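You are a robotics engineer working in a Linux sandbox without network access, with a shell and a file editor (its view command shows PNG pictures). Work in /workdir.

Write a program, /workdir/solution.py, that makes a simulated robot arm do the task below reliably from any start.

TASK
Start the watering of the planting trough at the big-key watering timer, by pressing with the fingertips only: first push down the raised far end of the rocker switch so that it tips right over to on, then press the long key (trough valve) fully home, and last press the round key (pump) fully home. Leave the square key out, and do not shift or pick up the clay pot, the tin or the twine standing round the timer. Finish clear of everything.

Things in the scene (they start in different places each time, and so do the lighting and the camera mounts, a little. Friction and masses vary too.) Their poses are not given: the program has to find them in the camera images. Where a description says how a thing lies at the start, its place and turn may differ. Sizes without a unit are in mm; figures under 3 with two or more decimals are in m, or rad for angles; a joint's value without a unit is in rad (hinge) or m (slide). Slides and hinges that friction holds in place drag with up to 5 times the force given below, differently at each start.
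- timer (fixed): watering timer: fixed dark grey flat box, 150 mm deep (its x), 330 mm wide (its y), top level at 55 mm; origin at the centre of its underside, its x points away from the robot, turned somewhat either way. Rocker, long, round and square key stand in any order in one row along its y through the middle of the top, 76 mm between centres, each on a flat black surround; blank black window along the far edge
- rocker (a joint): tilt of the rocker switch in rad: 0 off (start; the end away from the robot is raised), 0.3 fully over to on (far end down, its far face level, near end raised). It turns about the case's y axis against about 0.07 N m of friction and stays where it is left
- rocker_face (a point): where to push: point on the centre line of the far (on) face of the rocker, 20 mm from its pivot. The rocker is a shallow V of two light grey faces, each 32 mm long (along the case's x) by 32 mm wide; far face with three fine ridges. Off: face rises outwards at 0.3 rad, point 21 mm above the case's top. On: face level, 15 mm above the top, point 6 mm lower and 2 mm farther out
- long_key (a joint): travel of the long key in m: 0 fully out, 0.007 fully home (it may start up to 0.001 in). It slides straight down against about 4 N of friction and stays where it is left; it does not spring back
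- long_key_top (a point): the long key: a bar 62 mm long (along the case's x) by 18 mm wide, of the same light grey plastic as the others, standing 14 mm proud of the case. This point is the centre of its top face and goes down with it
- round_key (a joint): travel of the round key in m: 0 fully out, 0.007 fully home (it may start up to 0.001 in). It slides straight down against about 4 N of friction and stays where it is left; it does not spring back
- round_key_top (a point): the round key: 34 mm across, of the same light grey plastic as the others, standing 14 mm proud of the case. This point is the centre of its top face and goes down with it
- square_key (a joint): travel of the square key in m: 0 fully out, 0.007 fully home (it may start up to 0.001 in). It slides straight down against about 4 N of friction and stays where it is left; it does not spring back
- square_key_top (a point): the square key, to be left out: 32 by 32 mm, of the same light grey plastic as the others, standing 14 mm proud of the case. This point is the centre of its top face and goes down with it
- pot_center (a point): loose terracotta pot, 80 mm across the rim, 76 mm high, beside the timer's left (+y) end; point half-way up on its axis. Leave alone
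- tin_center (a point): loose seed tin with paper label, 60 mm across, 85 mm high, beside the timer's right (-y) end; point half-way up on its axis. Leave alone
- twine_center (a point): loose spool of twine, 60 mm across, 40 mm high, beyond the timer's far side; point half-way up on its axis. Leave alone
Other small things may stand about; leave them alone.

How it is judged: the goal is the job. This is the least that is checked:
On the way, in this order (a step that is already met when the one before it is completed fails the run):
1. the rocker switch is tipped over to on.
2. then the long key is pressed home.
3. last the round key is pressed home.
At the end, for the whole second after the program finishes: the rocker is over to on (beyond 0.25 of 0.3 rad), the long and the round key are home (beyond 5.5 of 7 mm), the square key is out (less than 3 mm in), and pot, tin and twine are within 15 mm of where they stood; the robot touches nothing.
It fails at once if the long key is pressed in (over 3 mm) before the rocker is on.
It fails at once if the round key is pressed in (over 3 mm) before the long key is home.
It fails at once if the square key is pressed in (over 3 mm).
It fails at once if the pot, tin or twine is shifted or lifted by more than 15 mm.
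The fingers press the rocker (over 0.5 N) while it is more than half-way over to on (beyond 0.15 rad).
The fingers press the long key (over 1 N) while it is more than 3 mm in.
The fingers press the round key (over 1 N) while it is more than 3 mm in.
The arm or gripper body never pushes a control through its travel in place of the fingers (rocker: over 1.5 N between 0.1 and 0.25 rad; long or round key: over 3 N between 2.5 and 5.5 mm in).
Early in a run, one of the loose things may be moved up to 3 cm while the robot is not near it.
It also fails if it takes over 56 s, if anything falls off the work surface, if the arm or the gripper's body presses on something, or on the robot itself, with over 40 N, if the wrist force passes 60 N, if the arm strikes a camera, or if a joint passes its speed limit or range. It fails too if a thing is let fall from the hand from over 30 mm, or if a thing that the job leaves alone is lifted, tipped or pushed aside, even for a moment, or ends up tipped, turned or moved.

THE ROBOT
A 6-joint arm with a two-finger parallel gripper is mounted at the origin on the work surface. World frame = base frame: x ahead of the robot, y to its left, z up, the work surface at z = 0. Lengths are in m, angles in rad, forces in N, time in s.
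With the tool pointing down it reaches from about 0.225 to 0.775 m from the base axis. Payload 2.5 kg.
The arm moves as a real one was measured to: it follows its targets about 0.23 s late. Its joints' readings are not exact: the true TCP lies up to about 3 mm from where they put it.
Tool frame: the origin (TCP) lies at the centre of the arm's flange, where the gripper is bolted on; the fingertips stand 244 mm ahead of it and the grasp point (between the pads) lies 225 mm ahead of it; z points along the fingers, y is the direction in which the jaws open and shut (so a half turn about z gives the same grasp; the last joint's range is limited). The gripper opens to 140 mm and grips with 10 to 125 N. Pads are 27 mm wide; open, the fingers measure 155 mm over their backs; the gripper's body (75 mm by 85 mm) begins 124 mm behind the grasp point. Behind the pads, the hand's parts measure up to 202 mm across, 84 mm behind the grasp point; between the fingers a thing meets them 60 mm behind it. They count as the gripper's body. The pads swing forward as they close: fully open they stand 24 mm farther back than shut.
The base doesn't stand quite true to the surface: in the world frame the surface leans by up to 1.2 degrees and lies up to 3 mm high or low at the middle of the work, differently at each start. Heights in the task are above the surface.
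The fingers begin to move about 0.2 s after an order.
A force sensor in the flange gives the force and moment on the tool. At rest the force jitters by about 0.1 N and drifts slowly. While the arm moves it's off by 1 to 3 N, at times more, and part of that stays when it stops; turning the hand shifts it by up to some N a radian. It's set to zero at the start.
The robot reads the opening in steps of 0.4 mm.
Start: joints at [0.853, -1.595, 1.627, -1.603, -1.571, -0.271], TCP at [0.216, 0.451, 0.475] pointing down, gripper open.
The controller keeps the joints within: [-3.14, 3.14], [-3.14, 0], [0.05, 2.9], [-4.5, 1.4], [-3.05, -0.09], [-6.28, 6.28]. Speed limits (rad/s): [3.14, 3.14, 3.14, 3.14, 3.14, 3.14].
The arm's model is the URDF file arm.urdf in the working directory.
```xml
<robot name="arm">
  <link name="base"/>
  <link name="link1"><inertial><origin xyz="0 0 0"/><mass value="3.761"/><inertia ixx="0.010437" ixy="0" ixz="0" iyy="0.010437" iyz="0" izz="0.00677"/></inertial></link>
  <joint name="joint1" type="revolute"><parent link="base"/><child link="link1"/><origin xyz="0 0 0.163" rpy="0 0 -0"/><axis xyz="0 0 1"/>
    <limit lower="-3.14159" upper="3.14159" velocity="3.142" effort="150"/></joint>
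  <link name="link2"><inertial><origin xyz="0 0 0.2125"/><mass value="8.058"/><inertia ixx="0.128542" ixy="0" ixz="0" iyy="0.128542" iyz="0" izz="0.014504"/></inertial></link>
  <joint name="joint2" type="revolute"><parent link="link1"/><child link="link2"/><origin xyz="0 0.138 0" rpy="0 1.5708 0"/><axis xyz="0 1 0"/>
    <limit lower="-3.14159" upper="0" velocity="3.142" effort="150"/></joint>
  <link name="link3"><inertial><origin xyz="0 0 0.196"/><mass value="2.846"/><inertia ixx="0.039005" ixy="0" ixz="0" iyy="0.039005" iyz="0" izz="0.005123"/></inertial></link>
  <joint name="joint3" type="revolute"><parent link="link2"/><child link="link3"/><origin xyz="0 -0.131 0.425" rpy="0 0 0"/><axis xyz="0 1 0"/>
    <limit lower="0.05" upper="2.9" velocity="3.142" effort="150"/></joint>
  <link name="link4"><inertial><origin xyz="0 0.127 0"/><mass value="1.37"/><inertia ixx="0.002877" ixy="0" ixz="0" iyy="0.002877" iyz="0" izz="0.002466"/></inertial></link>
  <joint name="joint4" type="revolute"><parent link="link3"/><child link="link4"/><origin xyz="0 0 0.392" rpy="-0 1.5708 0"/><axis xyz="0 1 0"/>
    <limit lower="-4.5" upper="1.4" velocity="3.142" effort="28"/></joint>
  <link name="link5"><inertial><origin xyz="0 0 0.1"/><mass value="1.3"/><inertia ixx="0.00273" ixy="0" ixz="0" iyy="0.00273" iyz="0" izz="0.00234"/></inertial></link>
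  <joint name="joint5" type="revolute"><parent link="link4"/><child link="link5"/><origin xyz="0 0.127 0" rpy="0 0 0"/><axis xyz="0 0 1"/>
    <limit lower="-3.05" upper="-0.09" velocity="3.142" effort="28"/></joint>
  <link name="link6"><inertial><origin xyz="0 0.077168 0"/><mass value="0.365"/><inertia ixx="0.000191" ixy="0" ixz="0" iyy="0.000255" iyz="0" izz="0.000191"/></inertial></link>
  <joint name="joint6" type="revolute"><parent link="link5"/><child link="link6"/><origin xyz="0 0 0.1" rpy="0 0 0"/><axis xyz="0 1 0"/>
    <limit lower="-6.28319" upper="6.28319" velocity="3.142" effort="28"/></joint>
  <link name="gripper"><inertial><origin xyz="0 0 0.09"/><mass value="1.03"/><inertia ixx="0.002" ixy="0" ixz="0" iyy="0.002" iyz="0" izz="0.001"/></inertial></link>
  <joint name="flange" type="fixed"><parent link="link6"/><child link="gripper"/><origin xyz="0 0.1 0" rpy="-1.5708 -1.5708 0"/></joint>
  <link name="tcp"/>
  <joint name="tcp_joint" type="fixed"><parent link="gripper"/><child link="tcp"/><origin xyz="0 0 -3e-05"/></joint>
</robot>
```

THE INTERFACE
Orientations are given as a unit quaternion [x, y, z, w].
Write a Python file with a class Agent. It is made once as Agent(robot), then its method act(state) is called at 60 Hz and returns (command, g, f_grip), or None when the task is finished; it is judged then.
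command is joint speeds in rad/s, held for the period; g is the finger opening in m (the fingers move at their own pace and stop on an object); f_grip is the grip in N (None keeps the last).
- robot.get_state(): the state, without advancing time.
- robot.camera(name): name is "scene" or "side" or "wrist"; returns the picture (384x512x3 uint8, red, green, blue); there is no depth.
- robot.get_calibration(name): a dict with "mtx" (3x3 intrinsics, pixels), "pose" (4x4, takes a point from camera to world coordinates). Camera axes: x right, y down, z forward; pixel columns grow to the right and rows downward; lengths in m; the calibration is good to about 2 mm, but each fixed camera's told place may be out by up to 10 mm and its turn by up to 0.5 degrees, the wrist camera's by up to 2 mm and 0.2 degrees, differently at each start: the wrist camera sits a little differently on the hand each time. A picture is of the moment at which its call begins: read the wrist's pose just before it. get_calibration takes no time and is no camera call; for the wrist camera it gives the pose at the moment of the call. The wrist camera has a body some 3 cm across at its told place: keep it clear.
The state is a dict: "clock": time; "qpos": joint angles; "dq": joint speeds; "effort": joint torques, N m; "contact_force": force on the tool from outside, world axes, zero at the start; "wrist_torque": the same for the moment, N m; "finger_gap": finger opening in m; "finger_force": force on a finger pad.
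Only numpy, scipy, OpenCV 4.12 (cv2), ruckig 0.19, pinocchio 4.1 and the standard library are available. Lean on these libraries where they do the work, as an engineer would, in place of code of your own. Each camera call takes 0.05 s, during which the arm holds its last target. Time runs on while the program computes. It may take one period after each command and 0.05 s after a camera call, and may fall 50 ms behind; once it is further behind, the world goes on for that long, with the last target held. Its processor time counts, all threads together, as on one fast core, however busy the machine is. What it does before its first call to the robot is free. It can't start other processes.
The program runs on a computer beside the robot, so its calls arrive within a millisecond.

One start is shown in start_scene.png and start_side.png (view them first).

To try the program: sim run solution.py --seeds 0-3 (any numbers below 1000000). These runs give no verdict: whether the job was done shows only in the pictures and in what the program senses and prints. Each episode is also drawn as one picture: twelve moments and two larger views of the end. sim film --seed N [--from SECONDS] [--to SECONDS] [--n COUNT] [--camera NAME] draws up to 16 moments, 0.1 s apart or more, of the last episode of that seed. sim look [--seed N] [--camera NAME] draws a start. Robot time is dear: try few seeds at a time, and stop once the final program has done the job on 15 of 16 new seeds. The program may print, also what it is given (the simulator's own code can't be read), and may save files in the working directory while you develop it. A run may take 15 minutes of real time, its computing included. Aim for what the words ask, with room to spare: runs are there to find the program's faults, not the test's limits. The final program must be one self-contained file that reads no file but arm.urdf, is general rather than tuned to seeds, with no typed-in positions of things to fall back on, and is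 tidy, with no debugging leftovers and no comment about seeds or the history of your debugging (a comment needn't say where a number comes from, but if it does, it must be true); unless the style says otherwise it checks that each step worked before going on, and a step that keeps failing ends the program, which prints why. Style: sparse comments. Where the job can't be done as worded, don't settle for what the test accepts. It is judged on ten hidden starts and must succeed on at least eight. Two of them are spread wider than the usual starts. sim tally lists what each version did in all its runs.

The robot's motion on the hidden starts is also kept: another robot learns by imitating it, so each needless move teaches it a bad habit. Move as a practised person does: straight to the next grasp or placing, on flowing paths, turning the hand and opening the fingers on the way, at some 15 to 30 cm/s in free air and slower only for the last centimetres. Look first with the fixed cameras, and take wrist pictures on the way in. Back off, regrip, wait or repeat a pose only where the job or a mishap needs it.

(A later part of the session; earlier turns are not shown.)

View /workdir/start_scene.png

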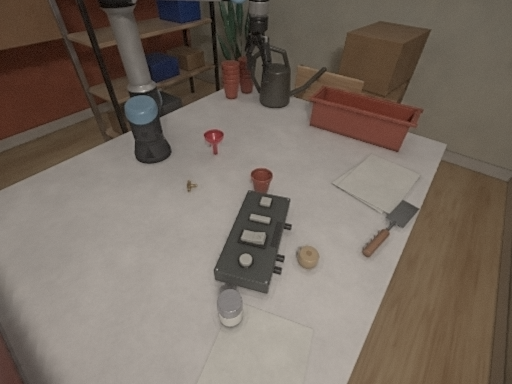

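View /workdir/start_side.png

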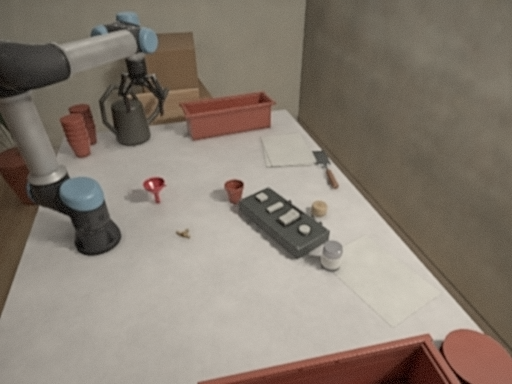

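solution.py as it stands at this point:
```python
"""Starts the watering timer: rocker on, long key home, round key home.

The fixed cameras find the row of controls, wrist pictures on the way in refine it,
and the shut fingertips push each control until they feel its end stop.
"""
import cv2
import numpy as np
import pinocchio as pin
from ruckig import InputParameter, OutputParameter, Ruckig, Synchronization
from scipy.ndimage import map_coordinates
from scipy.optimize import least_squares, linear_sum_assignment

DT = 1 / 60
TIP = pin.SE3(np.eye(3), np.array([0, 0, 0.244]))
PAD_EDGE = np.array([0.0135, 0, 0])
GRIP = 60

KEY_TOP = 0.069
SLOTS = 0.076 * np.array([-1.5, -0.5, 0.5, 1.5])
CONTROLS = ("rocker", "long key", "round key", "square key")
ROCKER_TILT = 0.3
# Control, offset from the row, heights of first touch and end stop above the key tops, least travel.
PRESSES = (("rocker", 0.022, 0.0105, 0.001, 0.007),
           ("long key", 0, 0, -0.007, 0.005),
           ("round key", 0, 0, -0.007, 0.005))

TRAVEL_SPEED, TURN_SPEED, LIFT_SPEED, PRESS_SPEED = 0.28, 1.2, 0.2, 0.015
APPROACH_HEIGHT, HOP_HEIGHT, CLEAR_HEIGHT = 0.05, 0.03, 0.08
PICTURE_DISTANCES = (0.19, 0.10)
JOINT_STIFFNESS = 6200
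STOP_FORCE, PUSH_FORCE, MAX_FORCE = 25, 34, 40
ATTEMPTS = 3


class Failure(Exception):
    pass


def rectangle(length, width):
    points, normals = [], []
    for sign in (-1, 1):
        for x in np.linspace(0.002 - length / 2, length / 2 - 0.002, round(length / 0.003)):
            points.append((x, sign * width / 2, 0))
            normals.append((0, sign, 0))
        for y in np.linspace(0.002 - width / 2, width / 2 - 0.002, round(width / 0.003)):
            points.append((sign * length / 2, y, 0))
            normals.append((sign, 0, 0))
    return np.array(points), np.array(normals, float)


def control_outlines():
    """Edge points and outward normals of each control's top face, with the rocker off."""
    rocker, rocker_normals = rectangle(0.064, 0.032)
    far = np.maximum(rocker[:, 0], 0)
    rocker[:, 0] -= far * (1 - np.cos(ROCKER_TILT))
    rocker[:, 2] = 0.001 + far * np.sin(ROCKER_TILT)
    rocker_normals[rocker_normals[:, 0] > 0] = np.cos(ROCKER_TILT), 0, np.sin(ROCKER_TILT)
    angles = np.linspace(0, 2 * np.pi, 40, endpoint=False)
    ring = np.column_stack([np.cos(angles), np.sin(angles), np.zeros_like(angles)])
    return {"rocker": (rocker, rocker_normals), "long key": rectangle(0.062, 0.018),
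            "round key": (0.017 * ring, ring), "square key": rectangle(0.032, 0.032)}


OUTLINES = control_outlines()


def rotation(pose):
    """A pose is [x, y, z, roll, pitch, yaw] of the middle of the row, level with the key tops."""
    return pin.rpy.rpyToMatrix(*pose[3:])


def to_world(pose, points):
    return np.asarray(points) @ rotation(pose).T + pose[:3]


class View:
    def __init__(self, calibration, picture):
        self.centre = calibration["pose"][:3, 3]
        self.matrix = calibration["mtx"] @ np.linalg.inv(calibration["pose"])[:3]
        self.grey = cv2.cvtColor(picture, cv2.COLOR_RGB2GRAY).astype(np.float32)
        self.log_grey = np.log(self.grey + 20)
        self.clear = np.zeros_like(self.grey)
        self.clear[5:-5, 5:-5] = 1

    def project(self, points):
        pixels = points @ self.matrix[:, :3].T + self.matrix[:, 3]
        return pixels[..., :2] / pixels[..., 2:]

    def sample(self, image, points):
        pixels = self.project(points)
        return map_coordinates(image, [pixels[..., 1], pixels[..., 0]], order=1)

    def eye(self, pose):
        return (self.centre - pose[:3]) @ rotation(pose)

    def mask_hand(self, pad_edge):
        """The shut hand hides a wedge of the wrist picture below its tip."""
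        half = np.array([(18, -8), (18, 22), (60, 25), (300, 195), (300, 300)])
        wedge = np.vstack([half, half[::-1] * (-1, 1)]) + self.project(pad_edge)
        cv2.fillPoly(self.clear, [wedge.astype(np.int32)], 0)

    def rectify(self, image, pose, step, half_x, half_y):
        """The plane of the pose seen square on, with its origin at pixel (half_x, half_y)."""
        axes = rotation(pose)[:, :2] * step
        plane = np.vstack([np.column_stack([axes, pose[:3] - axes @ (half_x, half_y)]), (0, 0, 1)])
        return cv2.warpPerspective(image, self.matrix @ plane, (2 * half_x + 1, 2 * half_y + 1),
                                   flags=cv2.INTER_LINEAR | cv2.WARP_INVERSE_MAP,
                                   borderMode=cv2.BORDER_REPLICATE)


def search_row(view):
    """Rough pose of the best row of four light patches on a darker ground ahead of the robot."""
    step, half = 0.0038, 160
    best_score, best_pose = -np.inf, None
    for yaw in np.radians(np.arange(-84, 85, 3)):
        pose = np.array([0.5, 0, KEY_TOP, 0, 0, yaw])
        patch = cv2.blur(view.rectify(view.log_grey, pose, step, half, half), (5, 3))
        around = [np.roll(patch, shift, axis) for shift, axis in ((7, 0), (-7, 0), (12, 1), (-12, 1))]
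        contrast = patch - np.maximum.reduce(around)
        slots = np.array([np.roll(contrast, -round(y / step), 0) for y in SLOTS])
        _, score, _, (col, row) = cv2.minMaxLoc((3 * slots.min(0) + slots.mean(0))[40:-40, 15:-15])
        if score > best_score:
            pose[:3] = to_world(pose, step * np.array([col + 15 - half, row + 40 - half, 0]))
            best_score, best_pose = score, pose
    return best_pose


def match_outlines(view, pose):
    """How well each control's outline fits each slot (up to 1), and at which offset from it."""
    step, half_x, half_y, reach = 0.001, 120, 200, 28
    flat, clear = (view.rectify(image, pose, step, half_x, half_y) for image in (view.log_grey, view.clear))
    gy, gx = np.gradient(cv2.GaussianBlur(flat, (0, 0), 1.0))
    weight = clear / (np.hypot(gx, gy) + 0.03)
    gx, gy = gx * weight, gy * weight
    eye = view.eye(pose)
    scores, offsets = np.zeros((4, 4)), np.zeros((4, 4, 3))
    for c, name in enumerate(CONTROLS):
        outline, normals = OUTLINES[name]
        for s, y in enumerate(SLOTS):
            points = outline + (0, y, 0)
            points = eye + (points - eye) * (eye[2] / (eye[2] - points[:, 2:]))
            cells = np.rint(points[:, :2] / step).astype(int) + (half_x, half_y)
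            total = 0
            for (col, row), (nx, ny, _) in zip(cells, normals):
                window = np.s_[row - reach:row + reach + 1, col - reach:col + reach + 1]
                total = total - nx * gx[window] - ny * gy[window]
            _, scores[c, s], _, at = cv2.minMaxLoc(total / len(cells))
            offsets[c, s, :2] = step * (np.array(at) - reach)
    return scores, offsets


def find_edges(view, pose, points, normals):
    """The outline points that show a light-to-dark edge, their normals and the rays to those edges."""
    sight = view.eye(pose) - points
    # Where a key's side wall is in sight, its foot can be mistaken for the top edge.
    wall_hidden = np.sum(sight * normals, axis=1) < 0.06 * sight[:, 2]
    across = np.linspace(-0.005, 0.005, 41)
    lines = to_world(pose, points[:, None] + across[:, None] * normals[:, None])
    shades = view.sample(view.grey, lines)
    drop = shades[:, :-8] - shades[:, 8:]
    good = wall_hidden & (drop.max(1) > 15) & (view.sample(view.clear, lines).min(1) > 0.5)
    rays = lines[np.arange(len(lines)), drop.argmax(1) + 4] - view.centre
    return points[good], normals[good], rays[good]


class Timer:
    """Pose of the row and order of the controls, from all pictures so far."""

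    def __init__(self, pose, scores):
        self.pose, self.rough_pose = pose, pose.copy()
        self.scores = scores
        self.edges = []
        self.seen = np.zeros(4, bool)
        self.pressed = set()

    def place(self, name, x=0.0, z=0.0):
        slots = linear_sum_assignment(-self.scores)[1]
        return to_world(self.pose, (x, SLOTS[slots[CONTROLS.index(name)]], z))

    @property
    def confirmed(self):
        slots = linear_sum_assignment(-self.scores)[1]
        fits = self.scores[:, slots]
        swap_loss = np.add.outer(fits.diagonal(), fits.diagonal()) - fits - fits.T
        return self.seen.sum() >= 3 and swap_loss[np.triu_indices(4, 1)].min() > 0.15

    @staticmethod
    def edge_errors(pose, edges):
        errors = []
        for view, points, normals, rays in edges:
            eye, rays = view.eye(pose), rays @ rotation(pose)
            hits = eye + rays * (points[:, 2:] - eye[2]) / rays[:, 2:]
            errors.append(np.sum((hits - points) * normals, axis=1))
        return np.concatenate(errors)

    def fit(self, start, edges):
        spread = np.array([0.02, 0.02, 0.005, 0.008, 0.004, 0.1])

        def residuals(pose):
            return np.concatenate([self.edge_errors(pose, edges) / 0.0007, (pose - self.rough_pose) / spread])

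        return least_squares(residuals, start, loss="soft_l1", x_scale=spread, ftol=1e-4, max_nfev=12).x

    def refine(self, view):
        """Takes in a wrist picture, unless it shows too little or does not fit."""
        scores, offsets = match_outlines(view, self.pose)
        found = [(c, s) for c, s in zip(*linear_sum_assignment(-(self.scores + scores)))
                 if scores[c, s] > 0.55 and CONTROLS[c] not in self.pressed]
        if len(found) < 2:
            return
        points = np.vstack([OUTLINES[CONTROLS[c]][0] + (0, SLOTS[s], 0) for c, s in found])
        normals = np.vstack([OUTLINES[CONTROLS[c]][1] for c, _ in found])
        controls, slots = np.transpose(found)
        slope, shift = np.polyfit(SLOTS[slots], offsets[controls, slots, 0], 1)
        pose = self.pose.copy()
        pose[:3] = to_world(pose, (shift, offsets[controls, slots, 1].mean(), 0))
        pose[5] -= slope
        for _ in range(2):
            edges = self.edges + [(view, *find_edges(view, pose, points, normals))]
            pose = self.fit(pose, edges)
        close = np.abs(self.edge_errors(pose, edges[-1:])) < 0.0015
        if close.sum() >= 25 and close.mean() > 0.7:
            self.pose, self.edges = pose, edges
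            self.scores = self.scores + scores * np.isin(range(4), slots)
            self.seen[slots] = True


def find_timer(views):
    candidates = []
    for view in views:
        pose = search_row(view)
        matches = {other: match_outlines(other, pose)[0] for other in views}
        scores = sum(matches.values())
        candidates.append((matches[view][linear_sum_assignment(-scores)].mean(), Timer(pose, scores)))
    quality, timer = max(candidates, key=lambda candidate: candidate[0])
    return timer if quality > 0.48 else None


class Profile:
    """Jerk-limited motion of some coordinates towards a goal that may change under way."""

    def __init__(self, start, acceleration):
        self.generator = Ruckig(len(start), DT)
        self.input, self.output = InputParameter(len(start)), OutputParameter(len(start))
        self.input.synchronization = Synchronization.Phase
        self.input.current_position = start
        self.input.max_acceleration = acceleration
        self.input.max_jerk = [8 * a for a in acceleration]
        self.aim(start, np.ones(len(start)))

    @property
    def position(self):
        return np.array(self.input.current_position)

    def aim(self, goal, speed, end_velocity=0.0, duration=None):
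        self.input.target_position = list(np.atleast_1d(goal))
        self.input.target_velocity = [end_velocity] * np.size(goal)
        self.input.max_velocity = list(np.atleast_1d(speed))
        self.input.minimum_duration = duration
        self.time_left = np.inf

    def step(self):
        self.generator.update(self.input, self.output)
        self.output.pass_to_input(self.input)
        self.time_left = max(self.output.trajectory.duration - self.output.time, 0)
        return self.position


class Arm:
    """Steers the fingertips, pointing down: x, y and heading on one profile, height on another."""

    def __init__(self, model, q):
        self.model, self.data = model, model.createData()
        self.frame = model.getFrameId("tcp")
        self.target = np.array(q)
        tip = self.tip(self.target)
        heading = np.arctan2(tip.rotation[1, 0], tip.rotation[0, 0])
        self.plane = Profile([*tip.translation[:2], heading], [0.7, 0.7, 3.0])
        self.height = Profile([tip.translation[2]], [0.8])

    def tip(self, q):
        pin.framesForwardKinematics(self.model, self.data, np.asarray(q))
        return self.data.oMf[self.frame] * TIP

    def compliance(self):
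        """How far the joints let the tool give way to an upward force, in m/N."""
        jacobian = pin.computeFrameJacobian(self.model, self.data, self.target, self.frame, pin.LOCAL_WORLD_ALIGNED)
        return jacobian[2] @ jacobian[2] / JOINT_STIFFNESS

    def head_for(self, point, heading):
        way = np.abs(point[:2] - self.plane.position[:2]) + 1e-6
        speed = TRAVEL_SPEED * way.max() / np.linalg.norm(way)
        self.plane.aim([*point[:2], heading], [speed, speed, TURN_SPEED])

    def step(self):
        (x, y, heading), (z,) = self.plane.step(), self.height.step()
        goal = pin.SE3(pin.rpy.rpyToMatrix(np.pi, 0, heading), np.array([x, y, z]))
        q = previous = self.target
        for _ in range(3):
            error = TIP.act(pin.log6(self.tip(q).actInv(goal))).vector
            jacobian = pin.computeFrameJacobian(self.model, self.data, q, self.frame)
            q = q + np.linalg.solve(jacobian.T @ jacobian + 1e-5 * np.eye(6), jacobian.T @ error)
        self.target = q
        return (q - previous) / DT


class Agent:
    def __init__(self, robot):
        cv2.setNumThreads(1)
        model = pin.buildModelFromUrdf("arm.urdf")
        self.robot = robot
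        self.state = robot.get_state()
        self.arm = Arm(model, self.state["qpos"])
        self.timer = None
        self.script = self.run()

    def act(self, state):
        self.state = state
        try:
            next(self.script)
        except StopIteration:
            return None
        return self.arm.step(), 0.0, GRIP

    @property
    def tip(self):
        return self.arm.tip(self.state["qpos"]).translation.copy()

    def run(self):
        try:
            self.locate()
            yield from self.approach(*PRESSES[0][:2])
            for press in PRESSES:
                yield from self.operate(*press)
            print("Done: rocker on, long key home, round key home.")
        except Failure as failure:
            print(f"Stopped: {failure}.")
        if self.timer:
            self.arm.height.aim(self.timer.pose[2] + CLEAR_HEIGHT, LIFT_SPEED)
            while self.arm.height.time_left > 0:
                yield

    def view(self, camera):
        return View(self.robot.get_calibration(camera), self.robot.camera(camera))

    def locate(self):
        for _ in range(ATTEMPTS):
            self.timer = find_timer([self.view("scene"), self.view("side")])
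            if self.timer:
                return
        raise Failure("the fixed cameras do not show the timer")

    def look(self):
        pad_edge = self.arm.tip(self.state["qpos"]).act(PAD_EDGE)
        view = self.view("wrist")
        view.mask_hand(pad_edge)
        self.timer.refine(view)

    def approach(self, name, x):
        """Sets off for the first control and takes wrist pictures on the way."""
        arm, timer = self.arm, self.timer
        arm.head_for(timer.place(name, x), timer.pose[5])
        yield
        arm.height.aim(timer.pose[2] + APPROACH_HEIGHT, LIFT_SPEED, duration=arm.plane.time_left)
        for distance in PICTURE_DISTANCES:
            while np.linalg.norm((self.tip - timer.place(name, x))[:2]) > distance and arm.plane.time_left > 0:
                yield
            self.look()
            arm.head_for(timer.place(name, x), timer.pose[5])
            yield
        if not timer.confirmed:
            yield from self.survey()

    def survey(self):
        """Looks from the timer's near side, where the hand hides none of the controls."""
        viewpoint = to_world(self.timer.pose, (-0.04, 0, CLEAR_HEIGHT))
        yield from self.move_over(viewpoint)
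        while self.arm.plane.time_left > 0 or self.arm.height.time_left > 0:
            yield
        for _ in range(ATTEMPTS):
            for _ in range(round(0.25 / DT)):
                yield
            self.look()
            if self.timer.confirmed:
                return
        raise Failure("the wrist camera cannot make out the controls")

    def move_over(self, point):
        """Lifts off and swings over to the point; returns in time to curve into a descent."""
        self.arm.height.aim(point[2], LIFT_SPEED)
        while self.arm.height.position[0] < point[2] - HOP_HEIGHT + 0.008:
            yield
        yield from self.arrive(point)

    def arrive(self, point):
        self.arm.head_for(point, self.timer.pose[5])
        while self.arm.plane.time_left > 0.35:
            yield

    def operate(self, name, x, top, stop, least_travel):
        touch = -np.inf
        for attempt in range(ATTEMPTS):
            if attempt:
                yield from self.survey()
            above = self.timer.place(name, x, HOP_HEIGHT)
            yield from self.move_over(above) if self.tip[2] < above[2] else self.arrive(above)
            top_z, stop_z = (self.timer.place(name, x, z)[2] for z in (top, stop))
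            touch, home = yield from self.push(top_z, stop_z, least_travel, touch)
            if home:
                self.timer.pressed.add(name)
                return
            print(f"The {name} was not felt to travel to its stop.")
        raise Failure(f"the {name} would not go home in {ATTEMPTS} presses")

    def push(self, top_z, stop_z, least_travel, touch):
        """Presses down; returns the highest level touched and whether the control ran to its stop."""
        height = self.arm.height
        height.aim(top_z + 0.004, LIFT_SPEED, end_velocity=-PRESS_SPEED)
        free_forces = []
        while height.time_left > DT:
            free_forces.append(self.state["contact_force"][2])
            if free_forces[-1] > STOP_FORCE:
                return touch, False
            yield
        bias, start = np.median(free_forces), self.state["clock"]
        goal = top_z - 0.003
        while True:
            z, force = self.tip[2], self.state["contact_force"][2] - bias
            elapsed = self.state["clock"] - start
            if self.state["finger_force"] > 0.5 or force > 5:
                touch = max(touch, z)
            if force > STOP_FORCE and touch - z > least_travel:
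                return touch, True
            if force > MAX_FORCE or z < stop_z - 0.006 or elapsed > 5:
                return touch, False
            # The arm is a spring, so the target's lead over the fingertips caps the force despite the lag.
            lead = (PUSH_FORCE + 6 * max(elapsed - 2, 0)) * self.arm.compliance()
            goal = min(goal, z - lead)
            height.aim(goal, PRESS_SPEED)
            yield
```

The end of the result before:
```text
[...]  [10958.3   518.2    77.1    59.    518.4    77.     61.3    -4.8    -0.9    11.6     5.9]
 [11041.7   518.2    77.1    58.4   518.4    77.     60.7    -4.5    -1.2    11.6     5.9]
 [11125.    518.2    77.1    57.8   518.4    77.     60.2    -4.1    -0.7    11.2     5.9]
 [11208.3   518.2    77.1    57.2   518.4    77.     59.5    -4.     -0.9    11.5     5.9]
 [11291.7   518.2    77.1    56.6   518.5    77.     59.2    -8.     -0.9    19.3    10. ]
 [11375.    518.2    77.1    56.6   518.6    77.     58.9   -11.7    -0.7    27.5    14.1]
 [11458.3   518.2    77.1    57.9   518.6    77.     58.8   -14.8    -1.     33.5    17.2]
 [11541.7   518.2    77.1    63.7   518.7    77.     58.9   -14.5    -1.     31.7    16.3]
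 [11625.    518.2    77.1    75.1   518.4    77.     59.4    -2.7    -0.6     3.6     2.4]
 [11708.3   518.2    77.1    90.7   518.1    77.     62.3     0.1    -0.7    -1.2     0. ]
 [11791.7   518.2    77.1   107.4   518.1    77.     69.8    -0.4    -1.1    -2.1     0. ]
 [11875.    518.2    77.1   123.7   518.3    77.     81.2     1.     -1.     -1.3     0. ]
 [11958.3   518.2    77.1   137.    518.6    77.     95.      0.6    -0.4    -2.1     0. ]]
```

```bash
cd /workdir; python3 - <<'E'
s=open('solution.py').read()
s=s.replace("""                self.timer.pressed.add(name)
""","""                self.timer.pressed.add(name)
                self.timer.pose[2] += self.tip[2] - stop_z
""")
s=s.replace("stop_z - 0.006","stop_z - 0.01").replace("25, 34, 40","25, 34, 36").replace("0.2, 0.015","0.2, 0.013")
s=s.replace("""self.output.time, 0)
""","""self.output.time, 0)
        if self.time_left == 0:
            # Rounding residue would keep Ruckig from making the next move a straight line.
            self.input.current_velocity = self.input.target_velocity
            self.input.current_acceleration = self.input.target_acceleration
""")
open('solution.py','w').write(s)
E
python3 - <<'E'
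from solution import *
rng=np.random.default_rng(0);p=Profile([.2,.4,1.1],[.7,.7,3.]);out=[]
for k in range(14):
    a=p.position[:2];g=rng.uniform(0,.5,2);p.aim([*g,.4],[.25,.25,1.2]);d=(g-a)/np.linalg.norm(g-a);e=0
    while p.time_left>0: v=p.step()[:2]-a;e=max(e,abs(v[0]*d[1]-v[1]*d[0]))
    for i in range(50):p.step()
    out.append(round(float(e*1e3),1))
print(out)
E
sim film --seed 4 --camera wrist --from 2.3 --to 11.5 --n 12
```

```text
[0.0, 0.0, 0.0, 0.0, 0.0, 0.0, 0.0, 0.0, 0.0, 0.0, 0.0, 0.0, 0.0, 0.0]
picture: /workdir/pics/part_0_4.png
```

View /workdir/pics/part_0_4.png

```bash
cd /workdir; python3 - <<'E'
exec(open('solution.py').read().replace("if self.time_left == 0:","if False:"))
rng=np.random.default_rng(0);p=Profile([.2,.4,1.1],[.7,.7,3.]);out=[]
for k in range(14):
    a=p.position[:2];g=rng.uniform(0,.5,2);p.aim([*g,.4],[.25,.25,1.2]);d=(g-a)/np.linalg.norm(g-a);e=0
    while p.time_left>0: v=p.step()[:2]-a;e=max(e,abs(v[0]*d[1]-v[1]*d[0]))
    for i in range(50):p.step()
    out.append(round(float(e*1e3),1))
print(out,p.input.current_velocity,p.position[2]-.4)
E
```

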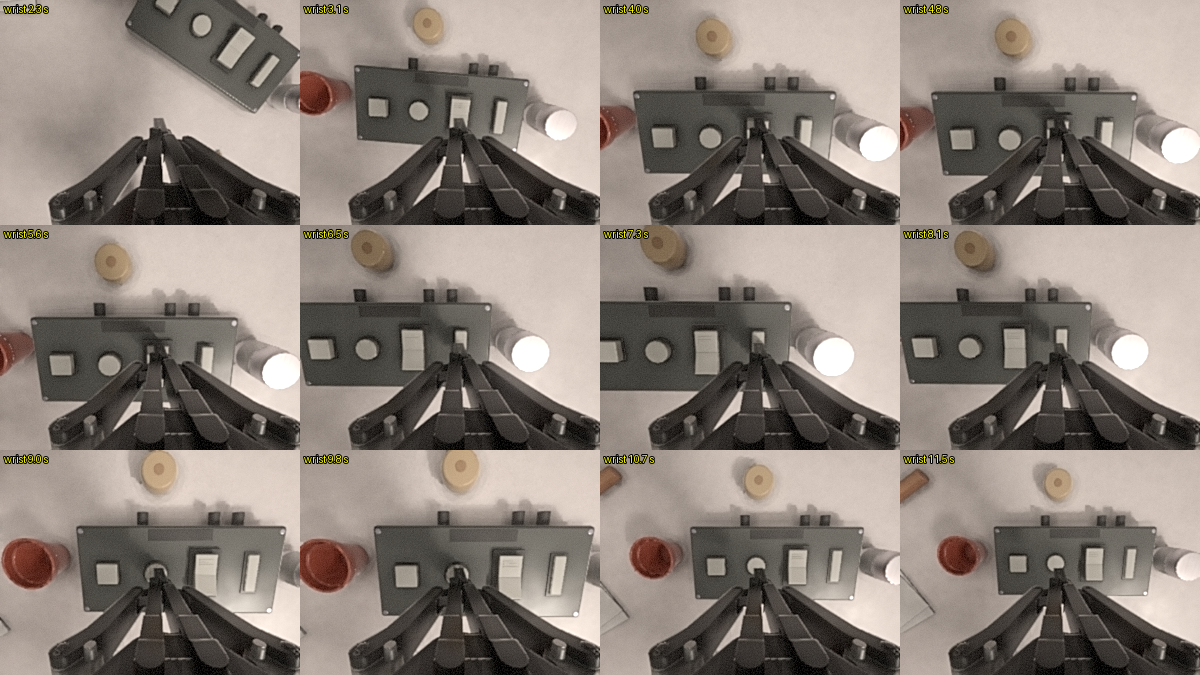

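```text
[0.0, 0.0, 0.0, 0.0, 0.0, 0.0, 0.0, 0.0, 0.0, 0.0, 0.0, 0.0, 0.0, 0.0] [-1.734723475976807e-17, -1.3877787807814457e-17, -5.551115123125785e-17] -1.6653345369377348e-16
```

```bash
cd /workdir; for c in "if False:" "if self.time_left == 0:"; do C="$c" python3 - <<'E'
import os
exec(open('solution.py').read().replace("if self.time_left == 0:",os.environ['C']))
rng=np.random.default_rng(0);out=[]
for k in range(20):
    p=Profile([.2,.4,1.1],[.7,.7,3.]);h=rng.uniform(-.7,.7)
    for n in(100,20,200):
        h+=rng.normal()*.01;p.aim([*(np.array([.55,0])+rng.normal(size=2)*.005),h],[.22,.22,1.2])
        for i in range(n):p.step()
    a=p.position[:2];g=a+rng.uniform(-.2,.2,2);p.aim([*g,h],[.25,.25,1.2]);d=(g-a)/np.linalg.norm(g-a);e=0
    while p.time_left>0: v=p.step()[:2]-a;e=max(e,abs(v[0]*d[1]-v[1]*d[0]))
    out.append(round(float(e*1e3),1))
print(out)
E
done
```

```text
[5.7, 1.2, 0.0, 0.0, 0.0, 0.0, 0.0, 4.7, 5.7, 2.1, 0.0, 0.0, 0.5, 0.0, 0.0, 3.2, 3.9, 0.0, 0.3, 0.0]
[0.0, 0.0, 0.0, 0.0, 0.0, 0.0, 0.0, 0.0, 0.0, 0.0, 0.0, 0.0, 0.0, 0.0, 0.0, 0.0, 0.0, 0.0, 0.0, 0.0]
```

```bash
cd /workdir; cat solution.py wrap.txt > dbg.py; sim run dbg.py --seeds 5-10
```

```text
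seed 5: ran (12.79 s, 0.14 s of it while the program computed)
  peaks (forces smoothed over 0.04 s; joint_speed as a share of its limit): {'wrist_N': 38.69, 'joint_speed': 0.2}
  printed:
    rough [ 0.527 -0.068  0.069  0.     0.     0.   ] [3 1 0 2]
    look 1.89 [ 0.535 -0.068  0.058  0.002 -0.001 -0.035] [0 0 1 1] False 1 [3 1 0 2]
    look 2.29 [ 0.533 -0.063  0.065  0.023  0.    -0.03 ] [0 1 1 1] True 2 [3 1 0 2]
    push t=5.28 touch-top 0.8 travel 9.5 end-stop 0.9 drag 8.0 [ 5.548  0.622 25.554] True
    push t=8.06 touch-top 1.1 travel 7.0 end-stop 1.1 drag 11.9 [-7.024  4.473 26.296] True
    push t=10.66 touch-top 0.4 travel 7.0 end-stop 0.4 drag 9.6 [-6.457  4.958 26.059] True
    Done: rocker on, long key home, round key home.
    /workdir/data/r_1799188543047400816.pkl
seed 6: ran (13.17 s, 0.19 s of it while the program computed)
  peaks (forces smoothed over 0.04 s; joint_speed as a share of its limit): {'wrist_N': 39.04, 'joint_speed': 0.2}
  printed:
    rough [ 0.66  -0.133  0.069  0.     0.     0.   ] [1 3 2 0]
    look 2.84 [ 0.661 -0.143  0.071  0.005  0.001  0.046] [1 1 1 1] True 1 [1 3 2 0]
    look 3.24 [ 0.661 -0.144  0.069 -0.001  0.002  0.045] [1 1 1 1] True 2 [1 3 2 0]
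    push t=5.86 touch-top -1.6 travel 9.5 end-stop -1.6 drag 9.1 [ 6.14   0.596 26.018] True
    push t=8.49 touch-top 1.1 travel 6.9 end-stop 1.2 drag 5.8 [-9.791 -1.913 26.692] True
    push t=11.04 touch-top -0.3 travel 7.1 end-stop -0.4 drag 8.0 [-10.047  -0.361  26.847] True
    Done: rocker on, long key home, round key home.
    /workdir/data/r_1799188545301029024.pkl
seed 7: ran (12.53 s, 0.17 s of it while the program computed)
  peaks (forces smoothed over 0.04 s; joint_speed as a share of its limit): {'wrist_N': 37.97, 'joint_speed': 0.2}
  printed:
    rough [0.583 0.08  0.069 0.    0.    0.052] [0 2 3 1]
    look 2.27 [ 0.586  0.071  0.071 -0.001 -0.001  0.059] [1 1 1 1] True 1 [0 2 3 1]
    look 2.67 [0.586 0.07  0.071 0.001 0.001 0.06 ] [1 1 1 1] True 2 [0 2 3 1]
    push t=5.22 touch-top -1.4 travel 9.6 end-stop -1.5 drag 5.8 [-4.118 -0.245 25.149] True
    push t=7.92 touch-top 1.9 travel 6.8 end-stop 2.0 drag 12.3 [-11.796  -2.958  26.653] True
    push t=10.40 touch-top 1.4 travel 7.4 end-stop 1.0 drag 6.4 [-11.684  -4.635  25.746] True
    Done: rocker on, long key home, round key home.
    /workdir/data/r_1799188542794069078.pkl
seed 8: ran (13.02 s, 0.16 s of it while the program computed)
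  peaks (forces smoothed over 0.04 s; joint_speed as a share of its limit): {'wrist_N': 38.54, 'joint_speed': 0.16}
  printed:
    rough [0.605 0.202 0.069 0.    0.    0.105] [2 0 3 1]
    look 1.69 [ 0.598  0.222  0.069  0.011 -0.     0.119] [1 1 1 1] True 1 [2 0 3 1]
    look 1.99 [0.598 0.222 0.068 0.01  0.001 0.118] [1 1 1 1] True 2 [2 0 3 1]
    push t=4.94 touch-top -1.7 travel 9.6 end-stop -1.7 drag 11.4 [ 2.301  5.537 25.169] True
    push t=7.56 touch-top 2.4 travel 7.3 end-stop 2.1 drag 12.0 [-13.922   5.753  25.723] True
    push t=10.91 touch-top -2.7 travel 7.0 end-stop -2.7 drag 12.1 [-13.875   0.145  26.522] True
    Done: rocker on, long key home, round key home.
    /workdir/data/r_1799188544896737971.pkl
seed 9: ran (12.5 s, 0.17 s of it while the program computed)
  peaks (forces smoothed over 0.04 s; joint_speed as a share of its limit): {'wrist_N': 39.12, 'joint_speed': 0.2}
  printed:
    rough [ 0.517 -0.022  0.069  0.     0.     0.367] [3 1 2 0]
    look 1.67 [ 0.532 -0.027  0.065 -0.001  0.001  0.378] [0 0 1 1] False 1 [3 1 2 0]
    look 2.08 [ 0.531 -0.025  0.068  0.01   0.004  0.372] [0 1 1 1] True 2 [3 1 2 0]
    push t=4.88 touch-top -1.5 travel 9.3 end-stop -1.3 drag 4.0 [-7.013 -0.317 26.978] True
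    push t=7.53 touch-top 2.1 travel 7.2 end-stop 1.9 drag 11.7 [-12.835   1.726  25.582] True
    push t=10.37 touch-top -0.5 travel 7.3 end-stop -0.8 drag 10.4 [-13.073  -0.655  26.677] True
    Done: rocker on, long key home, round key home.
    /workdir/data/r_1799188556215464728.pkl
seed 10: ran (13.33 s, 0.18 s of it while the program computed)
  peaks (forces smoothed over 0.04 s; joint_speed as a share of its limit): {'wrist_N': 37.44, 'joint_speed': 0.2}
  printed:
    rough [ 0.603 -0.065  0.069  0.     0.    -0.314] [2 0 3 1]
    look 2.35 [ 0.598 -0.072  0.07   0.016  0.    -0.268] [0 1 1 1] True 1 [2 0 3 1]
    look 2.72 [ 0.598 -0.073  0.067  0.015  0.004 -0.271] [1 1 1 1] True 2 [2 0 3 1]
    push t=5.23 touch-top 0.3 travel 9.4 end-stop 0.4 drag 6.5 [ 0.773  1.692 25.376] True
    push t=7.83 touch-top 2.1 travel 6.9 end-stop 2.2 drag 12.5 [-8.124  7.585 25.561] True
    push t=11.23 touch-top -2.4 travel 7.3 end-stop -2.7 drag 11.5 [-9.609  2.746 25.04 ] True
    Done: rocker on, long key home, round key home.
    /workdir/data/r_1799188557024674173.pkl
seed 5 drawn, picture: /workdir/pics/film_13_5.png
seed 6 drawn, picture: /workdir/pics/film_13_6.png
seed 7 drawn, picture: /workdir/pics/film_13_7.png
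seed 8 drawn, picture: /workdir/pics/film_13_8.png
seed 9 drawn, picture: /workdir/pics/film_13_9.png
seed 10 drawn, picture: /workdir/pics/film_13_10.png
6 run
```

```bash
cd /workdir; python3 - <<'E'
s=open('solution.py').read()
s=s.replace("0.001, 120, 200, 28","0.001, 130, 210, 35")
s=s.replace("""    return timer if quality > 0.48 else None
""","""    agreeing = [other.pose for _, other in candidates
                if np.linalg.norm(other.pose[:2] - timer.pose[:2]) < 0.05 and abs(other.pose[5] - timer.pose[5]) < 0.15]
    return Timer(np.mean(agreeing, axis=0), timer.scores) if quality > 0.48 else None
""")
s=s.replace("PICTURE_DISTANCES = (0.19, 0.10)","PICTURE_DISTANCES = (0.18, 0.10, 0.06)")
s=s.replace("""            self.look()
            arm.head_for(timer.place(name, x), timer.pose[5])
            yield
        if not timer.confirmed:
            yield from self.survey()
""","""            self.look()
            if timer.confirmed and len(timer.edges) > 1:
                return
            arm.head_for(timer.place(name, x), timer.pose[5])
            yield
        if not timer.confirmed:
            yield from self.survey()
""")
open('solution.py','w').write(s)
E
cat > t7.py <<'E'
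from solution import *
import pickle,glob,time
cv2.setNumThreads(1)
np.set_printoptions(precision=2,suppress=True,linewidth=170)
A=Arm(pin.buildModelFromUrdf('arm.urdf'),np.array([.8,-1.6,1.6,-1.6,-1.57,0]));rng=np.random.default_rng(0)
for f in sorted(glob.glob('data/r_*')):
    L,P,(pose,S)=pickle.load(open(f,'rb'));ref=Timer(pose,S);o=[]
    for mode in('both','scene','side','dark','bright','shift','shift'):
        def mk(p):
            im=p[2].astype(float)
            if mode=='dark': im=im*.45+rng.normal(size=im.shape)*4
            if mode=='bright': im=im*1.5+30
            v=View(p[1],im.clip(0,255).astype(np.uint8))
            if p[0]=='wrist': v.mask_hand(A.tip(p[3]['qpos']).act(PAD_EDGE))
            return v
        T=find_timer([mk(p) for p in P if p[0]!='wrist' and (mode not in('scene','side') or p[0]==mode)])
        if not T: o.append(mode+':none');continue
        if mode=='shift':
            a=rng.uniform(0,6.3);T=Timer(np.array([pose[0]+.03*np.cos(a),pose[1]+.03*np.sin(a),KEY_TOP,0,0,pose[5]+rng.choice([-.07,.07])]),T.scores)
        r=np.linalg.norm(T.pose[:2]-pose[:2])*1e3
        for p in P:
            if p[0]=='wrist': T.refine(mk(p))
        e=np.array([T.place(n)-ref.place(n) for n in CONTROLS])*1e3
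        o.append(f"{mode}:{r:.0f}>{np.abs(e[:,:2]).max():.1f}/{np.abs(e[:,2]).max():.1f}{'' if T.confirmed else ' UNCONF'}")
    sl=linear_sum_assignment(-S)[1];F=S[:,sl];m=(np.add.outer(F.diagonal(),F.diagonal())-F-F.T)[np.triu_indices(4,1)].min()
    print(f'margin {m:.2f}',*o)
E
python3 t7.py
for s in $(seq 20 49); do echo $s $(sim look --seed $s --camera scene | cut -d' ' -f2); done > looks.txt
cat > t8.py <<'E'
from solution import *
import pickle,glob
cal=pickle.load(open(sorted(glob.glob('data/p_*'))[1],'rb'))['scene'][0];out=[]
for l in open('looks.txt'):
    s,f=l.split();im=cv2.imread(f);v=View(cal,im[...,::-1].copy());T=find_timer([v])
    q=T.scores[linear_sum_assignment(-T.scores)].mean() if T else 0
    c=v.project(T.pose[:3]) if T else (256,192);M=np.array([[2,0,160-2*c[0]],[0,2,150-2*c[1]]],float);cr=cv2.warpAffine(im,M,(320,300),flags=cv2.INTER_CUBIC)
    if T:
        for n,t in zip(CONTROLS,'KLOS'): cv2.putText(cr,t,tuple((M@[*v.project(T.place(n,-.06)),1]).astype(int)),0,.5,(0,255,0),1)
        cv2.putText(cr,f"{s} q{q:.2f} {T.pose[0]:.2f} {T.pose[1]:.2f} {T.pose[5]:.2f}",(3,15),0,.5,(0,255,255),1)
    out.append(cr)
cv2.imwrite('m.png',np.vstack([np.hstack(out[i:i+6]) for i in range(0,30,6)]))
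E
python3 t8.py
```

View /workdir/m.png

```text
margin 1.42 both:12>0.0/0.1 scene:12>0.0/0.0 side:11>0.0/0.1 dark:10>0.0/0.1 bright:12>0.1/0.8 shift:30>0.0/0.0 shift:30>0.0/0.1
margin 1.42 both:9>0.1/0.1 scene:3>0.0/0.0 side:15>0.0/0.0 dark:10>0.2/0.3 bright:11>0.4/0.5 shift:30>0.0/0.0 shift:30>0.0/0.0
margin 1.53 both:13>0.0/1.6 scene:10>0.0/1.5 side:16>0.0/1.6 dark:13>0.0/1.6 bright:14>0.2/1.1 shift:30>0.0/1.6 shift:30>0.0/1.6
margin 0.78 both:5>0.1/2.4 scene:8>0.0/2.4 side:10>0.1/2.4 dark:5>0.2/2.5 bright:8>0.2/2.4 shift:30>0.3/2.4 shift:30>0.0/2.4
margin 1.54 both:23>0.0/2.4 scene:21>0.0/2.4 side:28>0.0/2.3 dark:23>0.0/2.4 bright:23>0.2/3.4 shift:30>0.0/2.4 shift:30>0.0/2.4
margin 1.67 both:9>0.0/0.9 scene:11>0.0/0.9 side:8>0.0/0.9 dark:8>0.0/0.9 bright:9>0.3/1.4 shift:30>0.0/0.9 shift:30>0.0/0.9
margin 0.86 both:16>0.0/0.2 scene:15>0.0/0.2 side:17>0.0/0.2 dark:16>0.2/0.3 bright:18>0.1/0.2 shift:30>0.0/0.2 shift:30>1.7/2.6
margin 1.64 both:12>0.0/0.2 scene:9>0.0/0.2 side:17>0.0/0.2 dark:12>0.1/0.2 bright:11>0.1/1.1 shift:30>0.0/0.2 shift:30>0.0/0.2
```

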